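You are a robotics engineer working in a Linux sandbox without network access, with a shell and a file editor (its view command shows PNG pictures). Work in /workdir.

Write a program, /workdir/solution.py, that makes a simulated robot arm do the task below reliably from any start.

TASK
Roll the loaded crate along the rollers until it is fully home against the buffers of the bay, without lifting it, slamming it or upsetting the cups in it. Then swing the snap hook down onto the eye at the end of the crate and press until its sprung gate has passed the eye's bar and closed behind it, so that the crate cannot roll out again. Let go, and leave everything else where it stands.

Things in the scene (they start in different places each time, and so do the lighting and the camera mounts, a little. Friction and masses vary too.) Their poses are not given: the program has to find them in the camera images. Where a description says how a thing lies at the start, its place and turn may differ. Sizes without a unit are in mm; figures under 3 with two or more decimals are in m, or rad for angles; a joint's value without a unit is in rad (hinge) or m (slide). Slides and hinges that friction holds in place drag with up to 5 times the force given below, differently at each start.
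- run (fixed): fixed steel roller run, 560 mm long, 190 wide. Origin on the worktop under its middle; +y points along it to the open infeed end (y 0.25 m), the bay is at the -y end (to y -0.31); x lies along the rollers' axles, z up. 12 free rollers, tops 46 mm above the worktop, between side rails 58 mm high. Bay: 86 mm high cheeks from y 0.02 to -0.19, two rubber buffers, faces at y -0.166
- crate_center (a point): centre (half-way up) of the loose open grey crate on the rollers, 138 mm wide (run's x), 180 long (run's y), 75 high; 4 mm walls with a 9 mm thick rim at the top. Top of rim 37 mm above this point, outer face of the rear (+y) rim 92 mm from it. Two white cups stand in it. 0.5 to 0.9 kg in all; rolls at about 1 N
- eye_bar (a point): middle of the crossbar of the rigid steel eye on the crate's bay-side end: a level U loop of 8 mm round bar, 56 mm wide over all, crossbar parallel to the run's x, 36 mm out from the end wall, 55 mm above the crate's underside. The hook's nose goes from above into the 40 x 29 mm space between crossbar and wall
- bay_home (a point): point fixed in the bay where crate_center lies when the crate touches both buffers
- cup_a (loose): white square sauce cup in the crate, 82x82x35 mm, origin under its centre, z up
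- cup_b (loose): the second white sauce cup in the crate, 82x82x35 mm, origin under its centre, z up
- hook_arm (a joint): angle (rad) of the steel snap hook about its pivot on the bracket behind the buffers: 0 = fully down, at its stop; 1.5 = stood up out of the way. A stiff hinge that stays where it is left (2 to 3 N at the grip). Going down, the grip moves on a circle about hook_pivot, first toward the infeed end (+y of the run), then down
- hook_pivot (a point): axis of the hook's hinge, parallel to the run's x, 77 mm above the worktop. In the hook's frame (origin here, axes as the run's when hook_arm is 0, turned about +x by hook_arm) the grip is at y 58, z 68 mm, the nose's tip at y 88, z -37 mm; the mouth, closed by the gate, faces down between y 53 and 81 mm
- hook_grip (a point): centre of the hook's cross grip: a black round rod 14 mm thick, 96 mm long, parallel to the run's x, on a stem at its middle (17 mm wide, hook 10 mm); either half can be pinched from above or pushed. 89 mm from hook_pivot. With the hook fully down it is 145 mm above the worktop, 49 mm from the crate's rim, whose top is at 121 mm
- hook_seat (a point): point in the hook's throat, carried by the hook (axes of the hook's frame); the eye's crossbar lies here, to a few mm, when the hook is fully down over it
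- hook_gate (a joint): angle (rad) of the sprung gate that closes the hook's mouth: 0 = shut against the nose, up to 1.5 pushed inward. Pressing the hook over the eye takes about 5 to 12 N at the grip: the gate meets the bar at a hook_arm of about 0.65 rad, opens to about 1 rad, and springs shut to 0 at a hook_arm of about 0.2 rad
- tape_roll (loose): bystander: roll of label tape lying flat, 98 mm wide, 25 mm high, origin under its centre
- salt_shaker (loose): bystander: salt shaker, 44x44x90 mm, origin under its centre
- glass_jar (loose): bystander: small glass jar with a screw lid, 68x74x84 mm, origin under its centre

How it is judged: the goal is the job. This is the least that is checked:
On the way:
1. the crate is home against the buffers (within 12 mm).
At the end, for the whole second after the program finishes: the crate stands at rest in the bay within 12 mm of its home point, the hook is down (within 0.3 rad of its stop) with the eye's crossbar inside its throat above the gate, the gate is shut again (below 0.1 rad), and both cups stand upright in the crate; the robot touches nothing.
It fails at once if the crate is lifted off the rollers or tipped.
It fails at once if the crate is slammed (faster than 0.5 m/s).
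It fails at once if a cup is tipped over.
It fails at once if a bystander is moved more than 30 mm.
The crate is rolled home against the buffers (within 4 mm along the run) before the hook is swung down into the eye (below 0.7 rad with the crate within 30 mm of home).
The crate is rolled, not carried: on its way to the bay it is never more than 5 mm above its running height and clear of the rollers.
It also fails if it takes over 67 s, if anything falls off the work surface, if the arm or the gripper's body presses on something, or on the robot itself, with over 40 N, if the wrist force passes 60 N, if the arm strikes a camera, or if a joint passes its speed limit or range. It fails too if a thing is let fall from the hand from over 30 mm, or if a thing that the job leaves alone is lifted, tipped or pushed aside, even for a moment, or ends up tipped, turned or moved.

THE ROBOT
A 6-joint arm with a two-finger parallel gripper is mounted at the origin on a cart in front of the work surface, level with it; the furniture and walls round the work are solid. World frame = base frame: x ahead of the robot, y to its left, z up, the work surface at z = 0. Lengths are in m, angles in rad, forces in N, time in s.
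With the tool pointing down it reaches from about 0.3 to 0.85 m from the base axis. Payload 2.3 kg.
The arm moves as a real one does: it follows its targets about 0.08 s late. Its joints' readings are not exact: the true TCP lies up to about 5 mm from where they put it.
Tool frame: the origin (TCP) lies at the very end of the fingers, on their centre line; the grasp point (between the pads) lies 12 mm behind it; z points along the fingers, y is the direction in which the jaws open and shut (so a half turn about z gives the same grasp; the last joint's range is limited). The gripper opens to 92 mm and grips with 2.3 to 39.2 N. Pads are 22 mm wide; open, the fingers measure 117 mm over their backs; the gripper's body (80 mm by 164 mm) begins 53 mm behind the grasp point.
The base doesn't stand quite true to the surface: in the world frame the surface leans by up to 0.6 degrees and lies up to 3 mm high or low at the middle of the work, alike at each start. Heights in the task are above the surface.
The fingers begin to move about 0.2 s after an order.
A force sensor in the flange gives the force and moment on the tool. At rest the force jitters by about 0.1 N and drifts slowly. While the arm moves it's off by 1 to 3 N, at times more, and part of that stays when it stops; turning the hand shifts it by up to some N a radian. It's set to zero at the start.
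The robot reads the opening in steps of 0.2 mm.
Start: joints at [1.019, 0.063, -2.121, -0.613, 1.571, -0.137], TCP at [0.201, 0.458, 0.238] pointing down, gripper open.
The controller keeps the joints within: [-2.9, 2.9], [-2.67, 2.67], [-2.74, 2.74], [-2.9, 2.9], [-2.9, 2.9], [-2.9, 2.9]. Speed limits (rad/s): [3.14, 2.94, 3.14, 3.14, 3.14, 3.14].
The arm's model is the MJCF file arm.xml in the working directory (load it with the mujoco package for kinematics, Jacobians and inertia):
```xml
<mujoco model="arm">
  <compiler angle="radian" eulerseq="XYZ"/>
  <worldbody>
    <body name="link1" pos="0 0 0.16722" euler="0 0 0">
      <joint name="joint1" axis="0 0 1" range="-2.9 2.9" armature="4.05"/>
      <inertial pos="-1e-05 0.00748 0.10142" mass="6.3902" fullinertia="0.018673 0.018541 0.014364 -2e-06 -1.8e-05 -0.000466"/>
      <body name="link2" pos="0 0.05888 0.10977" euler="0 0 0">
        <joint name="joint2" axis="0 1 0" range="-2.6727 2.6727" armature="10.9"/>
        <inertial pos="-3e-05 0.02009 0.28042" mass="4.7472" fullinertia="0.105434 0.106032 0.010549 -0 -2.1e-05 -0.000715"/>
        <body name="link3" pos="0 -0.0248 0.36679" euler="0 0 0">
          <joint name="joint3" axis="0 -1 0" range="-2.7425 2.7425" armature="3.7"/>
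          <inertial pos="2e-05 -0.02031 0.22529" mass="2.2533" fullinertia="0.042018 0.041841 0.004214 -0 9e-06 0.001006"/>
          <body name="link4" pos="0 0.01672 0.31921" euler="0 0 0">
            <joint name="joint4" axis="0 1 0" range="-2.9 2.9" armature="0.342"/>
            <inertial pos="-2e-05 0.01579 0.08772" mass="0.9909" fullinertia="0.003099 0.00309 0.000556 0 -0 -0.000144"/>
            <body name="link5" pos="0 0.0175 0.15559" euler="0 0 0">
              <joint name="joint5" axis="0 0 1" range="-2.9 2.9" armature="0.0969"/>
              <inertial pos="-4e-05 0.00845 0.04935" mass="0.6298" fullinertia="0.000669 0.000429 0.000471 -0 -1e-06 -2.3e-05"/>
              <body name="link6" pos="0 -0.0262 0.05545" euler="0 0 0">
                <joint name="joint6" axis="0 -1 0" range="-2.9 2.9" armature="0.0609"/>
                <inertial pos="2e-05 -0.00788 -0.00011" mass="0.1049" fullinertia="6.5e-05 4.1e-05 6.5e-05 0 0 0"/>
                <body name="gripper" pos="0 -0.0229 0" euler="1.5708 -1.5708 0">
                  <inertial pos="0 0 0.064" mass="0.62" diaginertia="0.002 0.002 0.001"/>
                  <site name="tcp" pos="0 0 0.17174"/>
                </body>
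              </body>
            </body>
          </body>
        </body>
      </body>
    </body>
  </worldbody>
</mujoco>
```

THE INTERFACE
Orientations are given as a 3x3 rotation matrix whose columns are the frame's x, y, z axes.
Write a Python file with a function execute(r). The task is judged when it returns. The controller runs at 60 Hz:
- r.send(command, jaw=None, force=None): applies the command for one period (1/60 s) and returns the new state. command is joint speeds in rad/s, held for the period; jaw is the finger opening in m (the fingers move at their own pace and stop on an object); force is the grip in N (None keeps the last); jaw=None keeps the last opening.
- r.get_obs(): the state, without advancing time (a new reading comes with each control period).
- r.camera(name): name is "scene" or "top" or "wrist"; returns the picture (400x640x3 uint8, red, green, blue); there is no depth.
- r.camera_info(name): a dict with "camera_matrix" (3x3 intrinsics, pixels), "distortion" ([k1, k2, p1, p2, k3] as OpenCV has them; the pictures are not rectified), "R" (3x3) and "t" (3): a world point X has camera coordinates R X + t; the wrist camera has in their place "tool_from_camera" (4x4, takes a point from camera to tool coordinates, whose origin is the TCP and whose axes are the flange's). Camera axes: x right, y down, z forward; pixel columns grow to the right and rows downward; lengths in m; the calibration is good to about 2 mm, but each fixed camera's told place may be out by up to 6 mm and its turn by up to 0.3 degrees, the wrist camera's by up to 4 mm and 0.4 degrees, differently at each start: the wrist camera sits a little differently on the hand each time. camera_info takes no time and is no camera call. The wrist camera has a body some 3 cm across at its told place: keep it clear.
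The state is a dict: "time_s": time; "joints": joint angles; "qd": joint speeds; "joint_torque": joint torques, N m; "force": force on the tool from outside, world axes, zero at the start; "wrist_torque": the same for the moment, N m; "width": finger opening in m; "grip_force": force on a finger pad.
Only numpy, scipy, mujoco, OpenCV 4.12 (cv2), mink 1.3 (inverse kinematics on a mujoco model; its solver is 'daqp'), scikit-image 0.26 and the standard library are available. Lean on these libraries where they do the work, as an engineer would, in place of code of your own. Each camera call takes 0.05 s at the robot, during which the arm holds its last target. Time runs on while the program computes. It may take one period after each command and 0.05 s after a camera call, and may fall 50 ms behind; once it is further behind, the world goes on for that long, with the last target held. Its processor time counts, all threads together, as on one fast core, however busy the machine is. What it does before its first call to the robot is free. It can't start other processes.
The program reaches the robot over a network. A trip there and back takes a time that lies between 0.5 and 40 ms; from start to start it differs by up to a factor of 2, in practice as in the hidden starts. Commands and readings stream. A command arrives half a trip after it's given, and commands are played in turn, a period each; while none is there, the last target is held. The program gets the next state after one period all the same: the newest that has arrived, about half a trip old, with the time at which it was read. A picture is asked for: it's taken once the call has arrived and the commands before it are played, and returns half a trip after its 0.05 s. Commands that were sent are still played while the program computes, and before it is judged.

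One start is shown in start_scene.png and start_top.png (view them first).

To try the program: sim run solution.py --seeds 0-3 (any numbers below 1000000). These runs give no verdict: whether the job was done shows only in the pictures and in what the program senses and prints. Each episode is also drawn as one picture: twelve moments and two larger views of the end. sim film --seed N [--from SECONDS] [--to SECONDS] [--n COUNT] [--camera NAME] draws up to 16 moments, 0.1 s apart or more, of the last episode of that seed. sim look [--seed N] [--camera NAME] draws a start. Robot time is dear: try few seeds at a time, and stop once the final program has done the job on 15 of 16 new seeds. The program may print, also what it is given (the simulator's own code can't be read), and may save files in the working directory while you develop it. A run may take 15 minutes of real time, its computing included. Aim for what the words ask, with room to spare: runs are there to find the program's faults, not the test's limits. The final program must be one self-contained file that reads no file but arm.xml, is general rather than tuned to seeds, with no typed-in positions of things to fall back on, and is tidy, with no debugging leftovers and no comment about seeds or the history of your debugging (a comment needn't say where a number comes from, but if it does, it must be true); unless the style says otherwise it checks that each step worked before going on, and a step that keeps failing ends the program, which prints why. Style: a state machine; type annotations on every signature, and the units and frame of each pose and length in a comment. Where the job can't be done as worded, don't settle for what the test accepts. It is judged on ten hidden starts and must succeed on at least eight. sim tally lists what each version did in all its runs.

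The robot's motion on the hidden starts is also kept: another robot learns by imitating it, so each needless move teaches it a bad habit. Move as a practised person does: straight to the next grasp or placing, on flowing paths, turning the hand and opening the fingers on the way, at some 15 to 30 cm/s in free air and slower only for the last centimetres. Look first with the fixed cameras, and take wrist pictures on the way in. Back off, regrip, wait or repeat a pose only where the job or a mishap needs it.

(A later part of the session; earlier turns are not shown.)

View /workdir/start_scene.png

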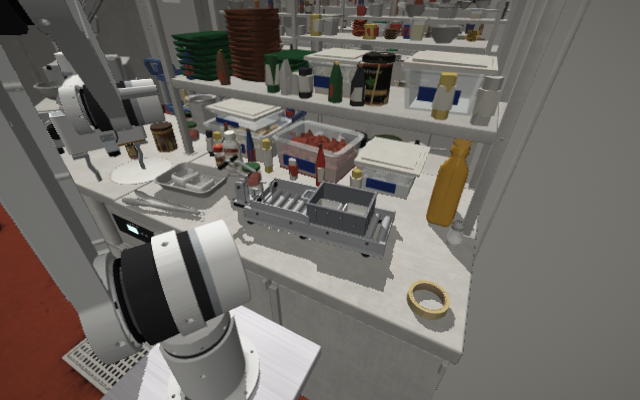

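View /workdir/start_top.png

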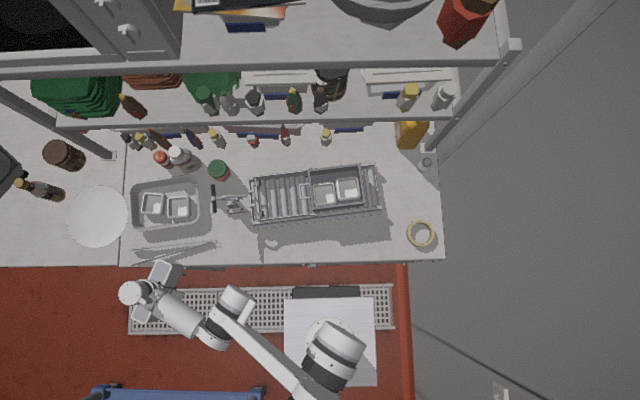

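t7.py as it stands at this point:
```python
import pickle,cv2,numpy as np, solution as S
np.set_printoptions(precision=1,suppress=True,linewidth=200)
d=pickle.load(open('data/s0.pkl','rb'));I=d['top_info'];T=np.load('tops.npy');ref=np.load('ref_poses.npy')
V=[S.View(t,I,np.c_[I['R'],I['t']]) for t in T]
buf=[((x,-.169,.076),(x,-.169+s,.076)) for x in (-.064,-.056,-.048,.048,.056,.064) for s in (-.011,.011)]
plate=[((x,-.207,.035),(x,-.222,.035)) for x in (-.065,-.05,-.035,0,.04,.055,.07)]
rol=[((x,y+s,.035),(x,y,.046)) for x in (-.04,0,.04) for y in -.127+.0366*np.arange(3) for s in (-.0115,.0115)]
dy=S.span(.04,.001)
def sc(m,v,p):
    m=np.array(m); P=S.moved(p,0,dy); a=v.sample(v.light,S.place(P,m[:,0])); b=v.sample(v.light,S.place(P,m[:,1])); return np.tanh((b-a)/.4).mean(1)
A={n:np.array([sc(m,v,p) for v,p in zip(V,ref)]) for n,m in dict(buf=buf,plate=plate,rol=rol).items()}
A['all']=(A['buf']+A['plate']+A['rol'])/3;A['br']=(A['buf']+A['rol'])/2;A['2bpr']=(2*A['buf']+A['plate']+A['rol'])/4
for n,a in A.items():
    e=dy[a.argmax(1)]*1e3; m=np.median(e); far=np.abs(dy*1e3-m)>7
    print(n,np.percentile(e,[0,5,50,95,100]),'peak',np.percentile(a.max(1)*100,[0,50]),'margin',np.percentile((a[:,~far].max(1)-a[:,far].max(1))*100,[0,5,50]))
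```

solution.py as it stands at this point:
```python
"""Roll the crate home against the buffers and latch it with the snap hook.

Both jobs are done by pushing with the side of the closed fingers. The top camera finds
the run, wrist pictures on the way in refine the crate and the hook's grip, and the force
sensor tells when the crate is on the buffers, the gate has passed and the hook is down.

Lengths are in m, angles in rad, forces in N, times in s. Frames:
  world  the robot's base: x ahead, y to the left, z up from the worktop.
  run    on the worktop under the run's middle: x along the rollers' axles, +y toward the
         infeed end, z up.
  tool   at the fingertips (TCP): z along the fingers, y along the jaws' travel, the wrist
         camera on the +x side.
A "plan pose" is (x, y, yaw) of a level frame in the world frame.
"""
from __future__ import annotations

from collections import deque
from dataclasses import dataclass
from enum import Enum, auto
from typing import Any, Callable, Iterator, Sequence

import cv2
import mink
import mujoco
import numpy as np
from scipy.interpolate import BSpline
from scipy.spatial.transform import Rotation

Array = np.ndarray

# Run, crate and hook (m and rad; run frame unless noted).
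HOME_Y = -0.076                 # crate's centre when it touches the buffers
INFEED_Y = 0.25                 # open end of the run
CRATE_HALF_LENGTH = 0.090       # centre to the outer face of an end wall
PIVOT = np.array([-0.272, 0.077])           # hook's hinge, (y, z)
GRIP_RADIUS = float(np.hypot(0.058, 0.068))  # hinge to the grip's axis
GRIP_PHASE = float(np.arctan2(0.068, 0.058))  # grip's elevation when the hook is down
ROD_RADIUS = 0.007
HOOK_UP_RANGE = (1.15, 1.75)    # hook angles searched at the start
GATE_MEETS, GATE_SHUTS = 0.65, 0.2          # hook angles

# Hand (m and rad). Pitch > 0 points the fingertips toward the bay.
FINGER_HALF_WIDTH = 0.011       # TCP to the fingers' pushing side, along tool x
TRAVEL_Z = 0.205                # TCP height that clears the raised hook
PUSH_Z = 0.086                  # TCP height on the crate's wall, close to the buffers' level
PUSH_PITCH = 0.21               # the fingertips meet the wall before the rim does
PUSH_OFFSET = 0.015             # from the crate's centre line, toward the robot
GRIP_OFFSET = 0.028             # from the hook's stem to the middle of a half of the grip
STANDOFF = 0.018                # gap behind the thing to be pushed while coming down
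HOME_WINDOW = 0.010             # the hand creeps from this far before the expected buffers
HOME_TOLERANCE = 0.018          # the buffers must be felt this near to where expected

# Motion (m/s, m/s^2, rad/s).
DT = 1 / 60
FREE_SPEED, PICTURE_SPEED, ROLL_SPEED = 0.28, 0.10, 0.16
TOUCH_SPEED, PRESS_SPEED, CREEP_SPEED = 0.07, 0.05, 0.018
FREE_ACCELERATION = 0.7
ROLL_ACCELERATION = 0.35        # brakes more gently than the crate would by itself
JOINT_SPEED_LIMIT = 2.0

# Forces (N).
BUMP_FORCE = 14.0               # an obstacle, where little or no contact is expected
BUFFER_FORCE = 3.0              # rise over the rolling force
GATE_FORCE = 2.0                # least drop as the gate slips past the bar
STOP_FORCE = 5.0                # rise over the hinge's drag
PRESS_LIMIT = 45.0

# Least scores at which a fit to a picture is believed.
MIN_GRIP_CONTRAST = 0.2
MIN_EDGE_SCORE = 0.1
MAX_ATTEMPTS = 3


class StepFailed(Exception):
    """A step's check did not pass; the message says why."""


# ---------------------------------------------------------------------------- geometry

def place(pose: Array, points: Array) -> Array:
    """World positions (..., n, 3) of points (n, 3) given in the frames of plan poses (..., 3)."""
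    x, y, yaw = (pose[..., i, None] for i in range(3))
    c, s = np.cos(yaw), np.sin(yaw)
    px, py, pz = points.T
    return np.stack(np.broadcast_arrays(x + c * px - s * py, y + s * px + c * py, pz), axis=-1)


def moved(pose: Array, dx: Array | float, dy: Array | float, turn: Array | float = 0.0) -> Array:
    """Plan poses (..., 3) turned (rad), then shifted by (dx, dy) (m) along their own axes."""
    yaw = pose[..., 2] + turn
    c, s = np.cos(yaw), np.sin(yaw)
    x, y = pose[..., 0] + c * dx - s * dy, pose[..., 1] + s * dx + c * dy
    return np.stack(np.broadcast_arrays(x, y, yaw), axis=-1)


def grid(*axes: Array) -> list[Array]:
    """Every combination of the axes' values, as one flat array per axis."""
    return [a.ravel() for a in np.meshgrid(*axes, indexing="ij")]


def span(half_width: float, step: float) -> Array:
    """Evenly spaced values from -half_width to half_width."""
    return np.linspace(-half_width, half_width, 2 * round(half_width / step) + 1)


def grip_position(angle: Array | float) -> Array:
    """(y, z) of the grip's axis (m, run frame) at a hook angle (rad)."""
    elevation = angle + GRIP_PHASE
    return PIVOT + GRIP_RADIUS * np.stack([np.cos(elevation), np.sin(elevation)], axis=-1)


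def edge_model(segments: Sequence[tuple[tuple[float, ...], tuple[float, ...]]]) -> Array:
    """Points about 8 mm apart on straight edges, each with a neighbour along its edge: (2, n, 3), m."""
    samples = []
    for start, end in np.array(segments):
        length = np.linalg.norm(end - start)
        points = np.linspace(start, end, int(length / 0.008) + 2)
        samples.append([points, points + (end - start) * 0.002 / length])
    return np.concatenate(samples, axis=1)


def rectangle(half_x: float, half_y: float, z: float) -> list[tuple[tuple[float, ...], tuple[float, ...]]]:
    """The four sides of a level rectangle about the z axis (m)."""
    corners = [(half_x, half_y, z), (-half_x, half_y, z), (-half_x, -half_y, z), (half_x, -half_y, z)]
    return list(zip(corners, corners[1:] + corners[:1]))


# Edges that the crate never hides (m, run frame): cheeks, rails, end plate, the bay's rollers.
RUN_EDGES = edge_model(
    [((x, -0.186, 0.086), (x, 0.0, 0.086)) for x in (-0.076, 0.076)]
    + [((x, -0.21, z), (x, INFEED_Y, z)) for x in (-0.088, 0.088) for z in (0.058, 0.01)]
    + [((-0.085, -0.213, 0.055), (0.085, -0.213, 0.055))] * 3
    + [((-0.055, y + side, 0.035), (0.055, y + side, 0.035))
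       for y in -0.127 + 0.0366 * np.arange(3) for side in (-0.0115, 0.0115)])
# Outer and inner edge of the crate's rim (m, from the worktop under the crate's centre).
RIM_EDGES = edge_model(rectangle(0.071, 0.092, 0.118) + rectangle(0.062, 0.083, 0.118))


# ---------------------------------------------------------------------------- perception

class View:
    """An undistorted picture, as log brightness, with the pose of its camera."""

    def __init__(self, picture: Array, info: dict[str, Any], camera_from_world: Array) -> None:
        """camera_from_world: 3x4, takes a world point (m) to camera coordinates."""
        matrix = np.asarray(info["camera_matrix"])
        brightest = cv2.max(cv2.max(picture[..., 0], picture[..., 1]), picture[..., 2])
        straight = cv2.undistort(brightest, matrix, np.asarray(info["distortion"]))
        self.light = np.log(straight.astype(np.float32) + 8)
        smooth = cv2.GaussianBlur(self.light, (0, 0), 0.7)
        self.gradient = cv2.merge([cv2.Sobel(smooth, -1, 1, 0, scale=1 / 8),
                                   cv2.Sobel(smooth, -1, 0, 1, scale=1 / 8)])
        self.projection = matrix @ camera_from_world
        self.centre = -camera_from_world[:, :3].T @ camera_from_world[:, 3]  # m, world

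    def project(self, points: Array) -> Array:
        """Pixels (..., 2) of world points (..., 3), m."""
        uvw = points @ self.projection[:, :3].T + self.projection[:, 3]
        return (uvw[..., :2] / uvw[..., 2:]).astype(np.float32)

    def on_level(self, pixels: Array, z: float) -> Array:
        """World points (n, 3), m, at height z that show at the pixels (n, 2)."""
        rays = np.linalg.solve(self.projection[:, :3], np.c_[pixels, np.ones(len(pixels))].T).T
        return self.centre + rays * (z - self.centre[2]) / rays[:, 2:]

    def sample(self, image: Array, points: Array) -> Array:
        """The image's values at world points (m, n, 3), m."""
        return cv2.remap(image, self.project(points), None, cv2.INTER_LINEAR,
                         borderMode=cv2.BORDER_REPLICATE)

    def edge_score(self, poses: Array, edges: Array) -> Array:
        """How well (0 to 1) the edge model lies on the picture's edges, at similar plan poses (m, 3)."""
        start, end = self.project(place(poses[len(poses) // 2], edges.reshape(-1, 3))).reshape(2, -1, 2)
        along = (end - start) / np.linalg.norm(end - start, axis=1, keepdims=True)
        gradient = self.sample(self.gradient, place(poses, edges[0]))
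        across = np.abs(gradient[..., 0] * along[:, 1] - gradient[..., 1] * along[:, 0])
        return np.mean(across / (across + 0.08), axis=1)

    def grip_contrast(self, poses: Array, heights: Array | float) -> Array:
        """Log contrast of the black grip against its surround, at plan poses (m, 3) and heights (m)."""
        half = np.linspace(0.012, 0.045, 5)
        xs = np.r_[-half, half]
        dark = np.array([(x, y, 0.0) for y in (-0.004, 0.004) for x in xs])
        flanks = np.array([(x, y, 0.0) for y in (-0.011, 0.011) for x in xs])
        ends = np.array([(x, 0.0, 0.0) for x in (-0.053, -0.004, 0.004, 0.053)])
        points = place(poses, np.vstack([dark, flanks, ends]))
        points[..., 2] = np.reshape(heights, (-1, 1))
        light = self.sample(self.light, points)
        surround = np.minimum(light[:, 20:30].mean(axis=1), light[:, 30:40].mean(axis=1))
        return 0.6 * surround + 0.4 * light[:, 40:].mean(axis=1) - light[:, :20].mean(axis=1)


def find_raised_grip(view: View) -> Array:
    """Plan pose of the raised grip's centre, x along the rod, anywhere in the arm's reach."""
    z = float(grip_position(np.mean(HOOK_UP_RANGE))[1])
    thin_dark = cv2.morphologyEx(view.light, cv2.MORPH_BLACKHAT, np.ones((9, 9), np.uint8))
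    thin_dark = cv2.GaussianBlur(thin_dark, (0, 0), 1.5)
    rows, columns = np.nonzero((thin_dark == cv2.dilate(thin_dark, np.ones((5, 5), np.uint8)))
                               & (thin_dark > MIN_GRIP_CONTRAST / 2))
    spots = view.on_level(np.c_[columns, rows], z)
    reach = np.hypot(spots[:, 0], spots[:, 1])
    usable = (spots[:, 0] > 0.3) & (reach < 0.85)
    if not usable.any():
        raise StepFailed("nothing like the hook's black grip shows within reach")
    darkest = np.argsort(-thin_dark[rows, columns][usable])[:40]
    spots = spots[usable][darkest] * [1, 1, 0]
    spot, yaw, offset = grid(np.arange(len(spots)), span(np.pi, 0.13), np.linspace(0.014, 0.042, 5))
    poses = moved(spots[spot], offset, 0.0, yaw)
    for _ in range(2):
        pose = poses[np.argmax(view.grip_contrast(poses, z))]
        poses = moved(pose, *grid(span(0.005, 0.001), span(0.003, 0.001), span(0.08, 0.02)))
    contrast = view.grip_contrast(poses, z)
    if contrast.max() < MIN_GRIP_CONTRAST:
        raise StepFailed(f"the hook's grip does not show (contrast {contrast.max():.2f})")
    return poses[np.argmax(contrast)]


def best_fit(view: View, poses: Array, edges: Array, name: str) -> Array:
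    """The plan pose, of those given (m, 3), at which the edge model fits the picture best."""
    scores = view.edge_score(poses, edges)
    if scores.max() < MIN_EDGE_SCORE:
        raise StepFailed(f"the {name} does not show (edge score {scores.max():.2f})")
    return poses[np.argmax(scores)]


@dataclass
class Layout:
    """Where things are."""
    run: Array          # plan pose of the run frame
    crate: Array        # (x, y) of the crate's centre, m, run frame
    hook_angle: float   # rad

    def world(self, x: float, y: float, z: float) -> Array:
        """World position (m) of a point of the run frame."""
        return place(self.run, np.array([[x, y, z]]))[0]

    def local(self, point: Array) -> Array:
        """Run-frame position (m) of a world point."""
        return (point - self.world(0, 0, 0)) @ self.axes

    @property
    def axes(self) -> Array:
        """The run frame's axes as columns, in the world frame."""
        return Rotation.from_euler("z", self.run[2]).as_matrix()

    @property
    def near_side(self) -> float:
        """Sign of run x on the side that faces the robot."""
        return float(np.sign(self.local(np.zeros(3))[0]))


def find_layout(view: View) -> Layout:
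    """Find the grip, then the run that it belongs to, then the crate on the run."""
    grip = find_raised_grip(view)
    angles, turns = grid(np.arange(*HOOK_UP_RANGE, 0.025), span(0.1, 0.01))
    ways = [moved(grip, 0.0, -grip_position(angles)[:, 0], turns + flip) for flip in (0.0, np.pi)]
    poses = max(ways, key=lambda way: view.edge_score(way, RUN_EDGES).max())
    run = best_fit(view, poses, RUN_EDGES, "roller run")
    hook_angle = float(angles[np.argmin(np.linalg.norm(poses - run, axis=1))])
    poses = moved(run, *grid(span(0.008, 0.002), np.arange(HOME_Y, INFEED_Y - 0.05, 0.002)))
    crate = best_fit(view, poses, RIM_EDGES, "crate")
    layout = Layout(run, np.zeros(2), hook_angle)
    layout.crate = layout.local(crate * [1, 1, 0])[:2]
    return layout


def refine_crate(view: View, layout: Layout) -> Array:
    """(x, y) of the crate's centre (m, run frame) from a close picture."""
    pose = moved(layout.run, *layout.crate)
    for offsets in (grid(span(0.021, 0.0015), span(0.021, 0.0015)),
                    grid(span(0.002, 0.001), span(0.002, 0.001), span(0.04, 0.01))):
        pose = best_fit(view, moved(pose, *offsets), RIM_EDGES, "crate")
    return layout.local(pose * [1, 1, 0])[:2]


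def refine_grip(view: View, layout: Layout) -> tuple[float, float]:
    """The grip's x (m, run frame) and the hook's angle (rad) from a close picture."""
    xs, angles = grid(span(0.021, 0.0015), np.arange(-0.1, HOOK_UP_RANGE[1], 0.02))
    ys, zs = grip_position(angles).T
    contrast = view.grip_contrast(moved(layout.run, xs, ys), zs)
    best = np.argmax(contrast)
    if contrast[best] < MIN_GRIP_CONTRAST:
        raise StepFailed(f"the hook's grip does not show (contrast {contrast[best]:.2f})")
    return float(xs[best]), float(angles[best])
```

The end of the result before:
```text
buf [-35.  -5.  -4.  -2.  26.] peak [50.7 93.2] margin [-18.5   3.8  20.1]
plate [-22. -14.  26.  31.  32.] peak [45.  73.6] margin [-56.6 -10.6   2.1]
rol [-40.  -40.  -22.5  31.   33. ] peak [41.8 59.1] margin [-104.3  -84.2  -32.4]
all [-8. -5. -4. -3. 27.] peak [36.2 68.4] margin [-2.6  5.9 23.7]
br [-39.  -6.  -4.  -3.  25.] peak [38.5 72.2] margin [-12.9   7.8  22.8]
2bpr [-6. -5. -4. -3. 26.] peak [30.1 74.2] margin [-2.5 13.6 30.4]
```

```bash
cd /workdir; cat >> t7.py <<'E'
scr=[((x,y,.024),(x+dx,y+d,.024)) for x in (-.023,.023) for y in (-.247,-.295) for dx,d in ((0,-.008),(0,.008))]
buf2=[((x,-.169,.076),(x+dx,-.169+s,.076)) for x in (-.064,-.056,-.048,.048,.056,.064) for dx,s in ((0,.010),(-np.sign(x)*.024,0))]
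A={n:np.array([sc(m,v,p) for v,p in zip(V,ref)]) for n,m in dict(buf=buf,buf2=buf2,plate=plate,rol=rol,scr=scr).items()}
print()
for c in (['scr'],['buf2'],['buf','buf2'],['buf','buf2','rol'],['buf','buf2','rol','scr'],['buf','buf2','rol','scr','plate'],['buf','rol','scr']):
    a=np.mean([A[k] for k in c],0);e=dy[a.argmax(1)]*1e3; m=np.median(e); far=np.abs(dy*1e3-m)>7
    print(c,np.percentile(e,[0,5,50,95,100]),'peak',np.percentile(a.max(1)*100,[0,50]),'margin',np.percentile((a[:,~far].max(1)-a[:,far].max(1))*100,[0,5,50]))
h=[]
for v,p in zip(V,ref):
    L=S.Layout(S.moved(p,0,-.004),0,0); S.HOOK_UP_RANGE=(1.15,1.75); h.append(S.refine_grip(v,L))
h=np.array(h); print(np.percentile(h[:,1]*100,[0,5,50,95,100]),np.percentile(h[:,0]*1e3,[0,5,50,95,100]))
E
python t7.py | tail -8
```

```text
['scr'] [-40.  -36.1  -6.   37.   40. ] peak [15.4 36.8] margin [-46.1 -28.5   2.1]
['buf2'] [-5. -4. -3. -2.  3.] peak [31.2 90.2] margin [ 2.  18.4 34.1]
['buf', 'buf2'] [-5. -5. -3. -2.  2.] peak [30.6 91.7] margin [ 1.6 11.4 30.1]
['buf', 'buf2', 'rol'] [-6. -5. -4. -3. 25.] peak [27.4 76.4] margin [-3.7 18.2 30.6]
['buf', 'buf2', 'rol', 'scr'] [-38.  -6.  -4.  -3.  -2.] peak [26.5 63. ] margin [-10.1  12.   26.9]
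['buf', 'buf2', 'rol', 'scr', 'plate'] [-8. -5. -4. -3. -2.] peak [25.1 62.3] margin [ 2.8 13.3 27.6]
['buf', 'rol', 'scr'] [-40.  -6.  -5.  -4.  -3.] peak [30.1 56.3] margin [-15.    5.   21.3]
[ 92.  106.  126.  144.1 150. ] [-3.   0.   1.5  4.5 21. ]
```

```bash
cd /workdir; cat >> t7.py <<'E'
a=A['buf2']; w=list(np.argsort(a.max(1))[:4])+list(np.argsort(-np.abs(h[:,0]-.0015))[:3])+list(np.argsort(h[:,1])[:2])+[35,63,38]
print(w,h[w].T*100)
cv2.imwrite('m.png',np.vstack([np.hstack([cv2.resize(T[s][130:270,160:430,::-1],None,fx=2.3,fy=2.3,interpolation=cv2.INTER_CUBIC) for s in w[i:i+3]]) for i in range(0,12,3)]))
E
python t7.py | tail -2
```

View /workdir/m.png

```text
[np.int64(20), np.int64(111), np.int64(96), np.int64(35), np.int64(20), np.int64(117), np.int64(74), np.int64(20), np.int64(46), 35, 63, 38] [[  2.1   0.3   0.5   0.1   2.1  -0.3  -0.2   2.1   0.1   0.1   0.3   0.3]
 [ 92.  118.  126.  106.   92.  138.  112.   92.  104.  106.  124.  124. ]]
```

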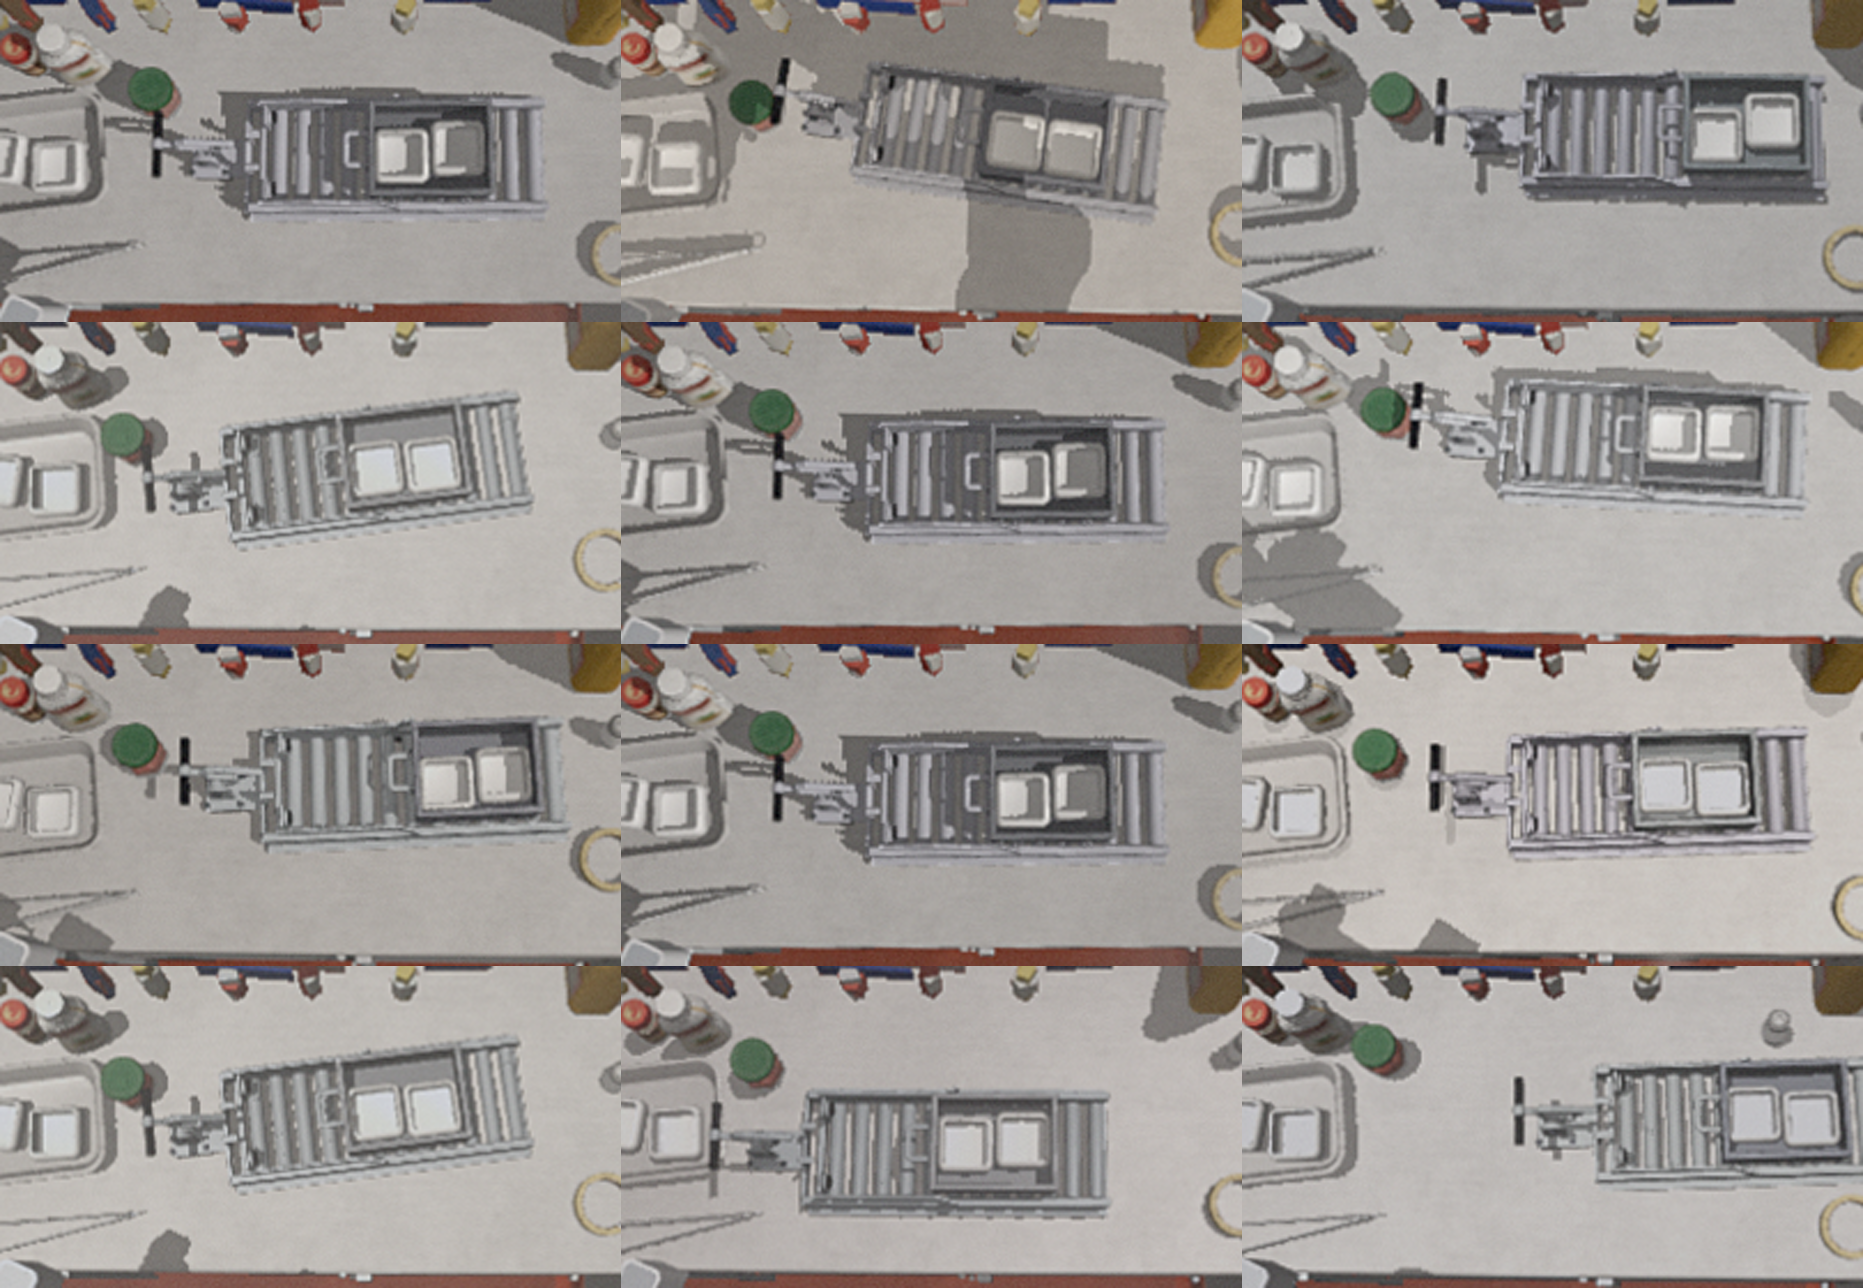

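```bash
cd /workdir; python - <<'E'
s=open('solution.py').read()
a=s.index('# Edges that the crate never hides'); b=s.index('# Outer and inner edge')
s=s[:a]+'''# The run's lengthwise edges (m, run frame): the bay's cheeks and the side rails.
RUN_EDGES = edge_model(
    [((x, -0.186, 0.086), (x, 0.0, 0.086)) for x in (-0.076, 0.076)]
    + [((x, -0.21, z), (x, INFEED_Y, z)) for x in (-0.088, 0.088) for z in (0.058, 0.01)])
# Pairs of a dark and a light point (m, run frame): the rubber buffers against the steel
# around them, and the flanks of the bay's rollers against their tops.
BAY_MARKS = np.array(
    [((side * x, -0.169, 0.076), (side * (x - inward), -0.169 + ahead, 0.076))
     for side in (-1, 1) for x in np.linspace(0.048, 0.064, 6)
     for inward, ahead in ((0.0, 0.010), (0.024, 0.0))]
    + [((x, y + flank, 0.035), (x, y, 0.046))
       for x in (-0.03, 0.03) for y in (-0.127, -0.0905, -0.054) for flank in (-0.0115, 0.0115)])
'''+s[b:]
s=s.replace('''    def grip_contrast(self''','''    def mark_score(self, poses: Array, marks: Array) -> Array:
        """How well (-1 to 1) dark and light marks (n, 2, 3) match the picture, at plan poses (m, 3)."""
        dark, light = (self.sample(self.light, place(poses, marks[:, i])) for i in range(2))
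        return np.mean(np.tanh((light - dark) / 0.4), axis=1)

    def grip_contrast(self''')
a=s.index('    angles, turns = grid('); b=s.index('    poses = moved(run, *grid(span(0.008')
s=s[:a]+'''    up_y = grip_position(np.mean(HOOK_UP_RANGE))[0]
    ways = [moved(grip, 0.0, -up_y, span(0.12, 0.005) + flip) for flip in (0.0, np.pi)]
    poses = max(ways, key=lambda way: view.edge_score(way, RUN_EDGES).max())
    run = best_fit(view, poses, RUN_EDGES, "roller run")
    angles, xs = grid(np.arange(*HOOK_UP_RANGE, 0.01), span(0.003, 0.001))
    poses = moved(run, xs, up_y - grip_position(angles)[:, 0])
    scores = view.mark_score(poses, BAY_MARKS)
    if scores.max() < MIN_MARK_SCORE:
        raise StepFailed(f"the bay's buffers do not show (score {scores.max():.2f})")
    run, hook_angle = poses[np.argmax(scores)], float(angles[np.argmax(scores)])
'''+s[b:]
s=s.replace('HOOK_UP_RANGE = (1.15, 1.75)    #','HOOK_UP_RANGE = (0.95, 1.65)    #')
s=s.replace('MIN_GRIP_CONTRAST = 0.2\nMIN_EDGE_SCORE = 0.1','MIN_GRIP_CONTRAST = 0.25\nMIN_EDGE_SCORE = 0.22\nMIN_MARK_SCORE = 0.15')
s=s.replace('GRIP_OFFSET = 0.028 ','GRIP_OFFSET = 0.030 ').replace('BUFFER_FORCE = 3.0','BUFFER_FORCE = 4.0')
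s=s.replace('import BSpline','import BSpline, CubicHermiteSpline')
s+='''

# ---------------------------------------------------------------------------- motion

@dataclass
class Waypoint:
    """A corner of a hand path; the path rounds all corners but the last."""
    position: Array     # TCP, m, world
    axes: Array         # tool axes as columns, world
    speed: float        # limit on the way here, m/s


def plan(waypoints: Sequence[Waypoint], start_speed: float, end_speed: float,
         braking: float) -> tuple[Array, Array]:
    """TCP positions (m, world) and tool axes, one per control period, along a smooth path."""
    origin = Rotation.from_matrix(waypoints[0].axes)
    corners = np.array([np.r_[w.position, (Rotation.from_matrix(w.axes) * origin.inv()).as_rotvec()]
                        for w in waypoints])
    degree = min(2, len(corners) - 1)
    knots = np.r_[np.zeros(degree), np.linspace(0, 1, len(corners) - degree + 1), np.ones(degree)]
    curve = BSpline(knots, corners, degree)
    u = np.linspace(0, 1, 600)
    points = curve(u)[:, :3]
    steps = np.maximum(np.linalg.norm(np.diff(points, axis=0), axis=1), 1e-9)
    s = np.r_[0, np.cumsum(steps)]

    # Squared speed: each leg's limit, lowered in bends and to what can be reached and braked.
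    limit = np.empty_like(s)
    passed = 0
    for waypoint in waypoints[1:]:
        limit[passed:] = waypoint.speed ** 2
        passed += int(np.argmin(np.linalg.norm(points[passed:] - waypoint.position, axis=1)))
    curvature = np.linalg.norm(np.gradient(np.gradient(points, s, axis=0), s, axis=0), axis=1)
    limit = np.minimum(limit, BEND_ACCELERATION / np.clip(curvature, 1e-3, 1e3))
    limit[0], limit[-1] = start_speed ** 2, end_speed ** 2
    limit = np.minimum.accumulate(limit - 2 * FREE_ACCELERATION * s) + 2 * FREE_ACCELERATION * s
    limit = np.minimum.accumulate((limit + 2 * braking * s)[::-1])[::-1] - 2 * braking * s
    speed = np.sqrt(np.maximum(limit, 1e-8))

    times = np.r_[0, np.cumsum(2 * steps / (speed[:-1] + speed[1:]))]
    ticks = np.linspace(0, times[-1], int(times[-1] / DT) + 2)[1:]
    samples = curve(np.interp(ticks, times, u))
    return samples[:, :3], (Rotation.from_rotvec(samples[:, 3:]) * origin).as_matrix()


class Arm:
    """Cartesian motion of the closed hand, its force sensor and the cameras."""

    def __init__(self, robot: Any) -> None:
        self.robot = robot
        self.model = mujoco.MjModel.from_xml_path("arm.xml")
        self.data = mujoco.MjData(self.model)
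        self.task = mink.FrameTask("tcp", "site", position_cost=1.0, orientation_cost=0.3)
        self.state = robot.get_obs()
        self.target = mink.Configuration(self.model, np.array(self.state["joints"]))
        self.position, self.axes = self.tool_pose()     # as last commanded: m, world
        self.velocity = np.zeros(3)                     # as last commanded: m/s, world
        self.forces = deque([np.zeros(3)], maxlen=3)    # latest readings: N, world

    def tool_pose(self, joints: Array | None = None) -> tuple[Array, Array]:
        """TCP position (m) and tool axes in the world frame, by default as last measured."""
        self.data.qpos[:] = self.state["joints"] if joints is None else joints
        mujoco.mj_kinematics(self.model, self.data)
        site = self.data.site("tcp")
        return site.xpos.copy(), site.xmat.reshape(3, 3).copy()

    @property
    def force(self) -> Array:
        """Force on the tool without single spikes (N, world)."""
        return np.median(self.forces, axis=0)

    def follow(self, waypoints: Sequence[Waypoint], end_speed: float = 0.0,
               braking: float = FREE_ACCELERATION) -> Iterator[float]:
        """Carry on from the present motion along the waypoints; yields the time (s) each period."""
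        speed = float(np.linalg.norm(self.velocity))
        lead_in = [Waypoint(self.position, self.axes, speed)]
        if speed > TOUCH_SPEED:
            lead_in.append(Waypoint(self.position + 0.1 * self.velocity, self.axes, waypoints[0].speed))
        path = plan([*lead_in, *waypoints], speed, end_speed, braking)
        for tick, (position, axes) in enumerate(zip(*path)):
            self.task.set_target(mink.SE3.from_rotation_and_translation(mink.SO3.from_matrix(axes), position))
            rates = mink.solve_ik(self.target, [self.task], DT, "daqp", damping=1e-6)
            rates /= max(1.0, np.abs(rates).max() / JOINT_SPEED_LIMIT)
            self.target.integrate_inplace(rates, DT)
            self.velocity = (position - self.position) / DT
            self.position, self.axes = position, axes
            self.state = self.robot.send(rates, jaw=0.0, force=GRIP_FORCE)
            self.forces.append(self.state["force"])
            yield tick * DT

    def halt(self) -> None:
        """Drop the present motion: the next one starts from rest."""
        self.velocity = np.zeros(3)

    def move_freely(self, waypoints: Sequence[Waypoint], end_speed: float = 0.0) -> None:
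        """Follow a path on which nothing should be met, once the last contact is left behind."""
        for elapsed in self.follow(waypoints, end_speed):
            if elapsed > UNLOAD_TIME and np.linalg.norm(self.force) > BUMP_FORCE:
                raise StepFailed("the hand met an obstacle")
        if np.linalg.norm(self.tool_pose()[0] - self.position) > 0.03:
            raise StepFailed("the hand did not get to where it was sent")

    def fixed_view(self, name: str) -> View:
        """A picture from a fixed camera."""
        info = self.robot.camera_info(name)
        return View(self.robot.camera(name), info, np.c_[info["R"], info["t"]])

    def wrist_view(self) -> View:
        """A wrist picture, with the pose that the moving hand had when it was taken."""
        before = self.state
        picture = self.robot.camera("wrist")
        after = self.state = self.robot.get_obs()
        joints = CubicHermiteSpline(*([before[key], after[key]] for key in ("time_s", "joints", "qd")))
        world_from_tool = np.eye(4)
        world_from_tool[:3, 3], world_from_tool[:3, :3] = self.tool_pose(
            joints(max(before["time_s"], after["time_s"] - PICTURE_AGE)))
        info = self.robot.camera_info("wrist")
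        return View(picture, info, np.linalg.inv(world_from_tool @ info["tool_from_camera"])[:3])


# ---------------------------------------------------------------------------- the job

class State(Enum):
    LOOK = auto()
    REACH_CRATE = auto()
    ROLL = auto()
    REACH_HOOK = auto()
    SWING = auto()
    RELEASE = auto()
    DONE = auto()


class Job:
    """The state machine. Each step checks its result and returns the next state."""

    def __init__(self, robot: Any) -> None:
        self.arm = Arm(robot)
        self.layout: Layout
        self.crate_seen_closely = False
        self.gate_peak = -np.inf    # greatest push while the gate was on the bar, N

    def run(self) -> None:
        # For each state: its step, and where to take up the job again if the step fails.
        steps: dict[State, tuple[Callable[[], State], State]] = {
            State.LOOK: (self.look, State.LOOK),
            State.REACH_CRATE: (self.reach_crate, State.REACH_CRATE),
            State.ROLL: (self.roll, State.REACH_CRATE),
            State.REACH_HOOK: (self.reach_hook, State.REACH_HOOK),
            State.SWING: (self.swing, State.REACH_HOOK),
            State.RELEASE: (self.release, State.RELEASE),
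        }
        failures = dict.fromkeys(steps, 0)
        state = State.LOOK
        while state is not State.DONE:
            step, retry = steps[state]
            try:
                state = step()
            except StepFailed as reason:
                failures[state] += 1
                print(f"{state.name} failed: {reason}")
                if state is not State.LOOK:
                    self.withdraw()
                if failures[state] == MAX_ATTEMPTS:
                    print(f"Giving up: {state.name} failed {MAX_ATTEMPTS} times.")
                    return
                state = retry
        print("Done: the crate is home and the hook is down, its gate past the eye's bar.")

    # Hand poses.

    def hand_axes(self, pitch: float, far_x: float) -> Array:
        """Tool axes (world): the camera toward the bay, the fingers pitched (rad) along the run.

        The farther ahead the work (far_x: m, world), the more the hand leans back toward
        the robot, which keeps its wide body clear of the shelves and what stands under them.
        """
        lean = self.layout.near_side * np.interp(far_x, *LEAN_BY_REACH)
        down = np.array([[0.0, -1.0, 0.0], [-1.0, 0.0, 0.0], [0.0, 0.0, -1.0]])
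        return self.layout.axes @ Rotation.from_euler("yx", [lean, -pitch]).as_matrix() @ down

    def behind_crate(self, gap: float, z: float, speed: float) -> Waypoint:
        """The fingertips a gap (m, along the run) behind the crate's rear wall, at height z (m)."""
        layout = self.layout
        x = layout.crate[0] + layout.near_side * PUSH_OFFSET
        far_x = max(layout.world(x, y, 0)[0] for y in (0.0, INFEED_Y))
        return Waypoint(layout.world(x, layout.crate[1] + PUSH_REACH + gap, z),
                        self.hand_axes(PUSH_PITCH, far_x), speed)

    def on_grip(self, angle: float, speed: float) -> Waypoint:
        """The fingers' side against the near half of the grip, with the hook at an angle (rad).

        The hand turns a little with the hook, and slides on the rod so that friction helps:
        upward while the grip rises, downward while it falls.
        """
        layout = self.layout
        x = layout.near_side * GRIP_OFFSET
        rod = layout.world(x, *grip_position(angle))
        axes = self.hand_axes(SWING_PITCH * (1 - angle / 1.3), layout.world(x, PIVOT[0], 0)[0])
        overlap = 0.018 + 0.016 * (angle - GATE_MEETS) ** 2     # rod to fingertips, m
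        return Waypoint(rod + axes @ [FINGER_HALF_WIDTH + ROD_RADIUS, 0.0, overlap], axes, speed)

    def felt_hook_angle(self) -> float:
        """The hook's angle (rad) if its grip lies against the fingers as they are measured."""
        position, axes = self.arm.tool_pose()
        normal = -(axes[:, 0] @ self.layout.axes)[1:]
        ahead = (self.layout.local(position)[1:] - PIVOT) @ normal + FINGER_HALF_WIDTH + ROD_RADIUS
        return float(np.arctan2(normal[1], normal[0]) + np.arccos(np.clip(ahead / GRIP_RADIUS, -1, 1))
                     - GRIP_PHASE)

    # Steps.

    def look(self) -> State:
        self.layout = find_layout(self.arm.fixed_view("top"))
        return State.REACH_CRATE

    def reach_crate(self) -> State:
        """Sweep in along the run, closing the fingers, and see the crate from close above."""
        layout = self.layout
        above = self.behind_crate(-0.03, TRAVEL_Z - 0.005, FREE_SPEED)
        path = [above]
        if layout.local(self.arm.position)[1] < PIVOT[0]:
            path.insert(0, Waypoint(layout.world(layout.near_side * 0.03, -0.13, TRAVEL_Z + 0.03),
                                    above.axes, FREE_SPEED))
        self.arm.move_freely(path, PICTURE_SPEED)
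        crate = refine_crate(self.arm.wrist_view(), layout)
        if self.crate_seen_closely:
            layout.crate = crate
        else:   # the difference is the top camera's error, which the whole run shares
            layout.run = moved(layout.run, *(crate - layout.crate))
            self.crate_seen_closely = True
        if self.arm.state["width"] > 0.006:
            raise StepFailed("the fingers have not closed")
        return State.ROLL

    def roll(self) -> State:
        """Come down behind the crate and push it along until the buffers push back."""
        layout, arm = self.layout, self.arm
        home = HOME_Y - layout.crate[1]     # the gap at which the crate is home, m
        path = [self.behind_crate(STANDOFF, TRAVEL_Z - 0.025, DESCENT_SPEED),
                self.behind_crate(STANDOFF, PUSH_Z + 0.011, DESCENT_SPEED)]
        if home + HOME_WINDOW < -0.02:
            path += [self.behind_crate(-0.008, PUSH_Z + 0.009, TOUCH_SPEED),
                     self.behind_crate(home + HOME_WINDOW, PUSH_Z, ROLL_SPEED)]
        path.append(self.behind_crate(home - HOME_TOLERANCE, PUSH_Z, CREEP_SPEED))
        pushes: deque[float] = deque(maxlen=30)     # N
        for _ in arm.follow(path, braking=ROLL_BRAKING):
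            _, y, z = layout.local(arm.tool_pose()[0])
            if z < PUSH_Z + 0.015:
                layout.crate[1] = min(layout.crate[1], y - PUSH_REACH)
            short = y - PUSH_REACH - HOME_Y
            pushes.append(arm.force @ layout.axes[:, 1])
            if short < HOME_TOLERANCE and pushes[-1] - np.median(pushes) > BUFFER_FORCE:
                arm.halt()
                layout.run = moved(layout.run, 0.0, short)      # touch is surer than sight
                layout.crate[1] = HOME_Y
                return State.REACH_HOOK
            if np.linalg.norm(arm.force) > BUMP_FORCE:
                raise StepFailed(f"the hand was stopped {1000 * short:.0f} mm short of home")
        raise StepFailed("the buffers were not felt")

    def reach_hook(self) -> State:
        """Leave the crate, pass over it and see the hook's grip from close above."""
        layout = self.layout
        over_grip = layout.world(layout.near_side * GRIP_OFFSET,
                                 grip_position(layout.hook_angle)[0] + 0.012, TRAVEL_Z)
        path = [Waypoint(over_grip, self.on_grip(HOOK_UP_RANGE[1] - 0.35, 0.0).axes, FREE_SPEED)]
        if layout.local(self.arm.position)[1] > HOME_Y:
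            path[:0] = [self.behind_crate(STANDOFF, PUSH_Z + 0.012, FREE_SPEED),
                        self.behind_crate(STANDOFF, TRAVEL_Z - 0.005, FREE_SPEED)]
        self.arm.move_freely(path, PICTURE_SPEED)
        x, layout.hook_angle = refine_grip(self.arm.wrist_view(), layout)
        layout.run = moved(layout.run, x, 0.0)
        return State.SWING

    def swing(self) -> State:
        """Come down behind the grip and push it round, through the gate, to the hook's stop."""
        layout, arm = self.layout, self.arm
        angles = np.arange(layout.hook_angle + 0.05, -0.3, -0.08)
        speeds = np.select([angles > GATE_MEETS, angles > 0.04], [SWING_SPEED, PRESS_SPEED], CREEP_SPEED)
        arc = [self.on_grip(angle, speed) for angle, speed in zip(angles, speeds)]
        behind = arc[0].position - STANDOFF * layout.axes[:, 1]
        path = [Waypoint(np.r_[behind[:2], TRAVEL_Z - 0.005], arc[0].axes, DESCENT_SPEED),
                Waypoint(behind, arc[0].axes, DESCENT_SPEED), *arc]
        touched = False
        drag = np.inf       # least push since the gate has passed, N
        for _ in arm.follow(path):
            touched = touched or np.linalg.norm(arm.position - arc[0].position) < 0.004
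            if np.linalg.norm(arm.force) > (PRESS_LIMIT if touched else BUMP_FORCE):
                raise StepFailed(f"the hand was stopped with the hook at {layout.hook_angle:.2f} rad")
            if not touched:
                continue
            angle = self.felt_hook_angle()
            layout.hook_angle = min(layout.hook_angle, angle)
            elevation = angle + GRIP_PHASE
            push = arm.force @ layout.axes @ [0.0, -np.sin(elevation), np.cos(elevation)]
            if GATE_SHUTS < angle < GATE_MEETS:
                self.gate_peak = max(self.gate_peak, push)
            elif angle <= GATE_SHUTS:
                drag = min(drag, push)
                # A rise is taken for the stop the more readily, the nearer it is to where the stop should be.
                if push - drag > STOP_FORCE * np.interp(angle, [0.08, GATE_SHUTS], [1.0, 4.0]):
                    arm.halt()
                    if self.gate_peak - drag < GATE_FORCE:
                        raise StepFailed("the hook is down, but its gate was not felt to pass the eye's bar")
                    return State.RELEASE
        raise StepFailed("the hook's stop was not felt")

    def release(self) -> State:
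        """Leave the grip the way the fingers came, and rise clear."""
        back, up = -self.layout.axes[:, 1], np.array([0.0, 0.0, 1.0])
        start, axes = self.arm.position, self.arm.axes
        self.arm.move_freely([Waypoint(start + 0.022 * back + 0.014 * up, axes, FREE_SPEED),
                              Waypoint(start + 0.030 * back + 0.065 * up, axes, FREE_SPEED)])
        return State.DONE

    def withdraw(self) -> None:
        """After a failure: back away from whatever the hand presses on, and rise above the work."""
        arm = self.arm
        arm.halt()
        away = arm.position + 0.02 * arm.force / max(np.linalg.norm(arm.force), BUMP_FORCE)
        away[2] = max(away[2], arm.position[2]) + 0.003
        for _ in arm.follow([Waypoint(away, arm.axes, TOUCH_SPEED),
                             Waypoint(np.r_[away[:2], TRAVEL_Z + 0.025], arm.axes, DESCENT_SPEED)]):
            pass


def execute(r: Any) -> None:
    """Do the job with the robot r."""
    Job(r).run()
'''
s=s.replace('''STANDOFF = 0.018 ''','''PUSH_REACH = CRATE_HALF_LENGTH + FINGER_HALF_WIDTH  # crate's centre to the pushing TCP
SWING_PITCH = 0.26              # with the hook down; upright when it is raised
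LEAN_BY_REACH = ((0.48, 0.60), (0.0, 0.35))  # world x of the work, and the hand's lean there
STANDOFF = 0.018 ''')
s=s.replace('''FREE_SPEED, PICTURE_SPEED, ROLL_SPEED = 0.28, 0.10, 0.16
TOUCH_SPEED, PRESS_SPEED, CREEP_SPEED = 0.07, 0.05, 0.018
FREE_ACCELERATION = 0.7
ROLL_ACCELERATION = 0.35        # brakes more gently than the crate would by itself
JOINT_SPEED_LIMIT = 2.0''','''FREE_SPEED, DESCENT_SPEED, ROLL_SPEED, PICTURE_SPEED = 0.28, 0.16, 0.16, 0.11
SWING_SPEED, TOUCH_SPEED, PRESS_SPEED, CREEP_SPEED = 0.08, 0.07, 0.055, 0.018
FREE_ACCELERATION, BEND_ACCELERATION = 0.7, 0.9
ROLL_BRAKING = 0.4              # gentler than the crate's own, so it stays on the fingers
JOINT_SPEED_LIMIT = 2.0
UNLOAD_TIME = 0.4               # to come off a contact
PICTURE_AGE = 0.05              # a picture is this much older than the reading after it''').replace('(m/s, m/s^2, rad/s)','(m/s, m/s^2, rad/s, s)')
s=s.replace('''BUMP_FORCE = 14.0''','''GRIP_FORCE = 15.0
BUMP_FORCE = 14.0''')
open('solution.py','w').write(s)
E
cat > t8.py <<'E'
import pickle,cv2,numpy as np, solution as S, mujoco, time
np.set_printoptions(precision=3,suppress=True,linewidth=200)
d=pickle.load(open('data/s0.pkl','rb'));I=d['top_info'];T=np.load('tops.npy');ref=np.load('ref_poses.npy'); rows=[];Ls=[]
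for s in range(120):
    t=time.process_time();v=S.View(T[s],I,np.c_[I['R'],I['t']]); L=S.find_layout(v); t=time.process_time()-t; e=L.local(ref[s]*[1,1,0]); Ls.append(L)
    g=S.find_raised_grip(v); p=v.project(np.r_[g[:2],.148]); c=v.grip_contrast(g[None],.148)[0]
    v2=S.View(T[s],I,np.c_[I['R'],I['t']]); cv2.circle(v2.light,tuple(p.astype(int).tolist()),20,5.,-1); m=S.MIN_GRIP_CONTRAST; S.MIN_GRIP_CONTRAST=.2
    try: c2=v2.grip_contrast(S.find_raised_grip(v2)[None],.148)[0]
    except S.StepFailed: c2=0
    S.MIN_GRIP_CONTRAST=m
    rows.append([e[0]*1e3,e[1]*1e3,*L.crate*1e3,L.hook_angle,c,c-c2,v.edge_score(L.run[None],S.RUN_EDGES)[0],v.mark_score(L.run[None],S.BAY_MARKS)[0],t])
rows=np.array(rows);print('ex ey cx cy hook contrast margin edge mark t')
for q in (0,2,50,98,100): print(np.percentile(rows,q,axis=0))
print(rows.argmin(0),rows.argmax(0)); pickle.dump([(L.run,L.crate,L.hook_angle) for L in Ls],open('layouts.pkl','wb'))
E
python t8.py
```

```text
ex ey cx cy hook contrast margin edge mark t
[-16.7   -28.525  -8.     52.      1.07    0.485   0.153   0.358   0.673   0.058]
[-5.009  2.445 -5.24  54.     1.078  0.508  0.214  0.392  0.682  0.065]
[ -1.705   3.9     6.    102.      1.275   0.923   0.463   0.5     0.796   0.08 ]
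[  2.476   5.226   8.    147.72    1.43    1.184   0.702   0.602   0.886   0.101]
[  3.183   5.61    8.    158.      1.43    1.206   0.784   0.612   0.903   0.122]
[ 20  20   9  31  46  79 100  70  35  65] [ 28  55 108  40   4  89  52  27  65   0]
```

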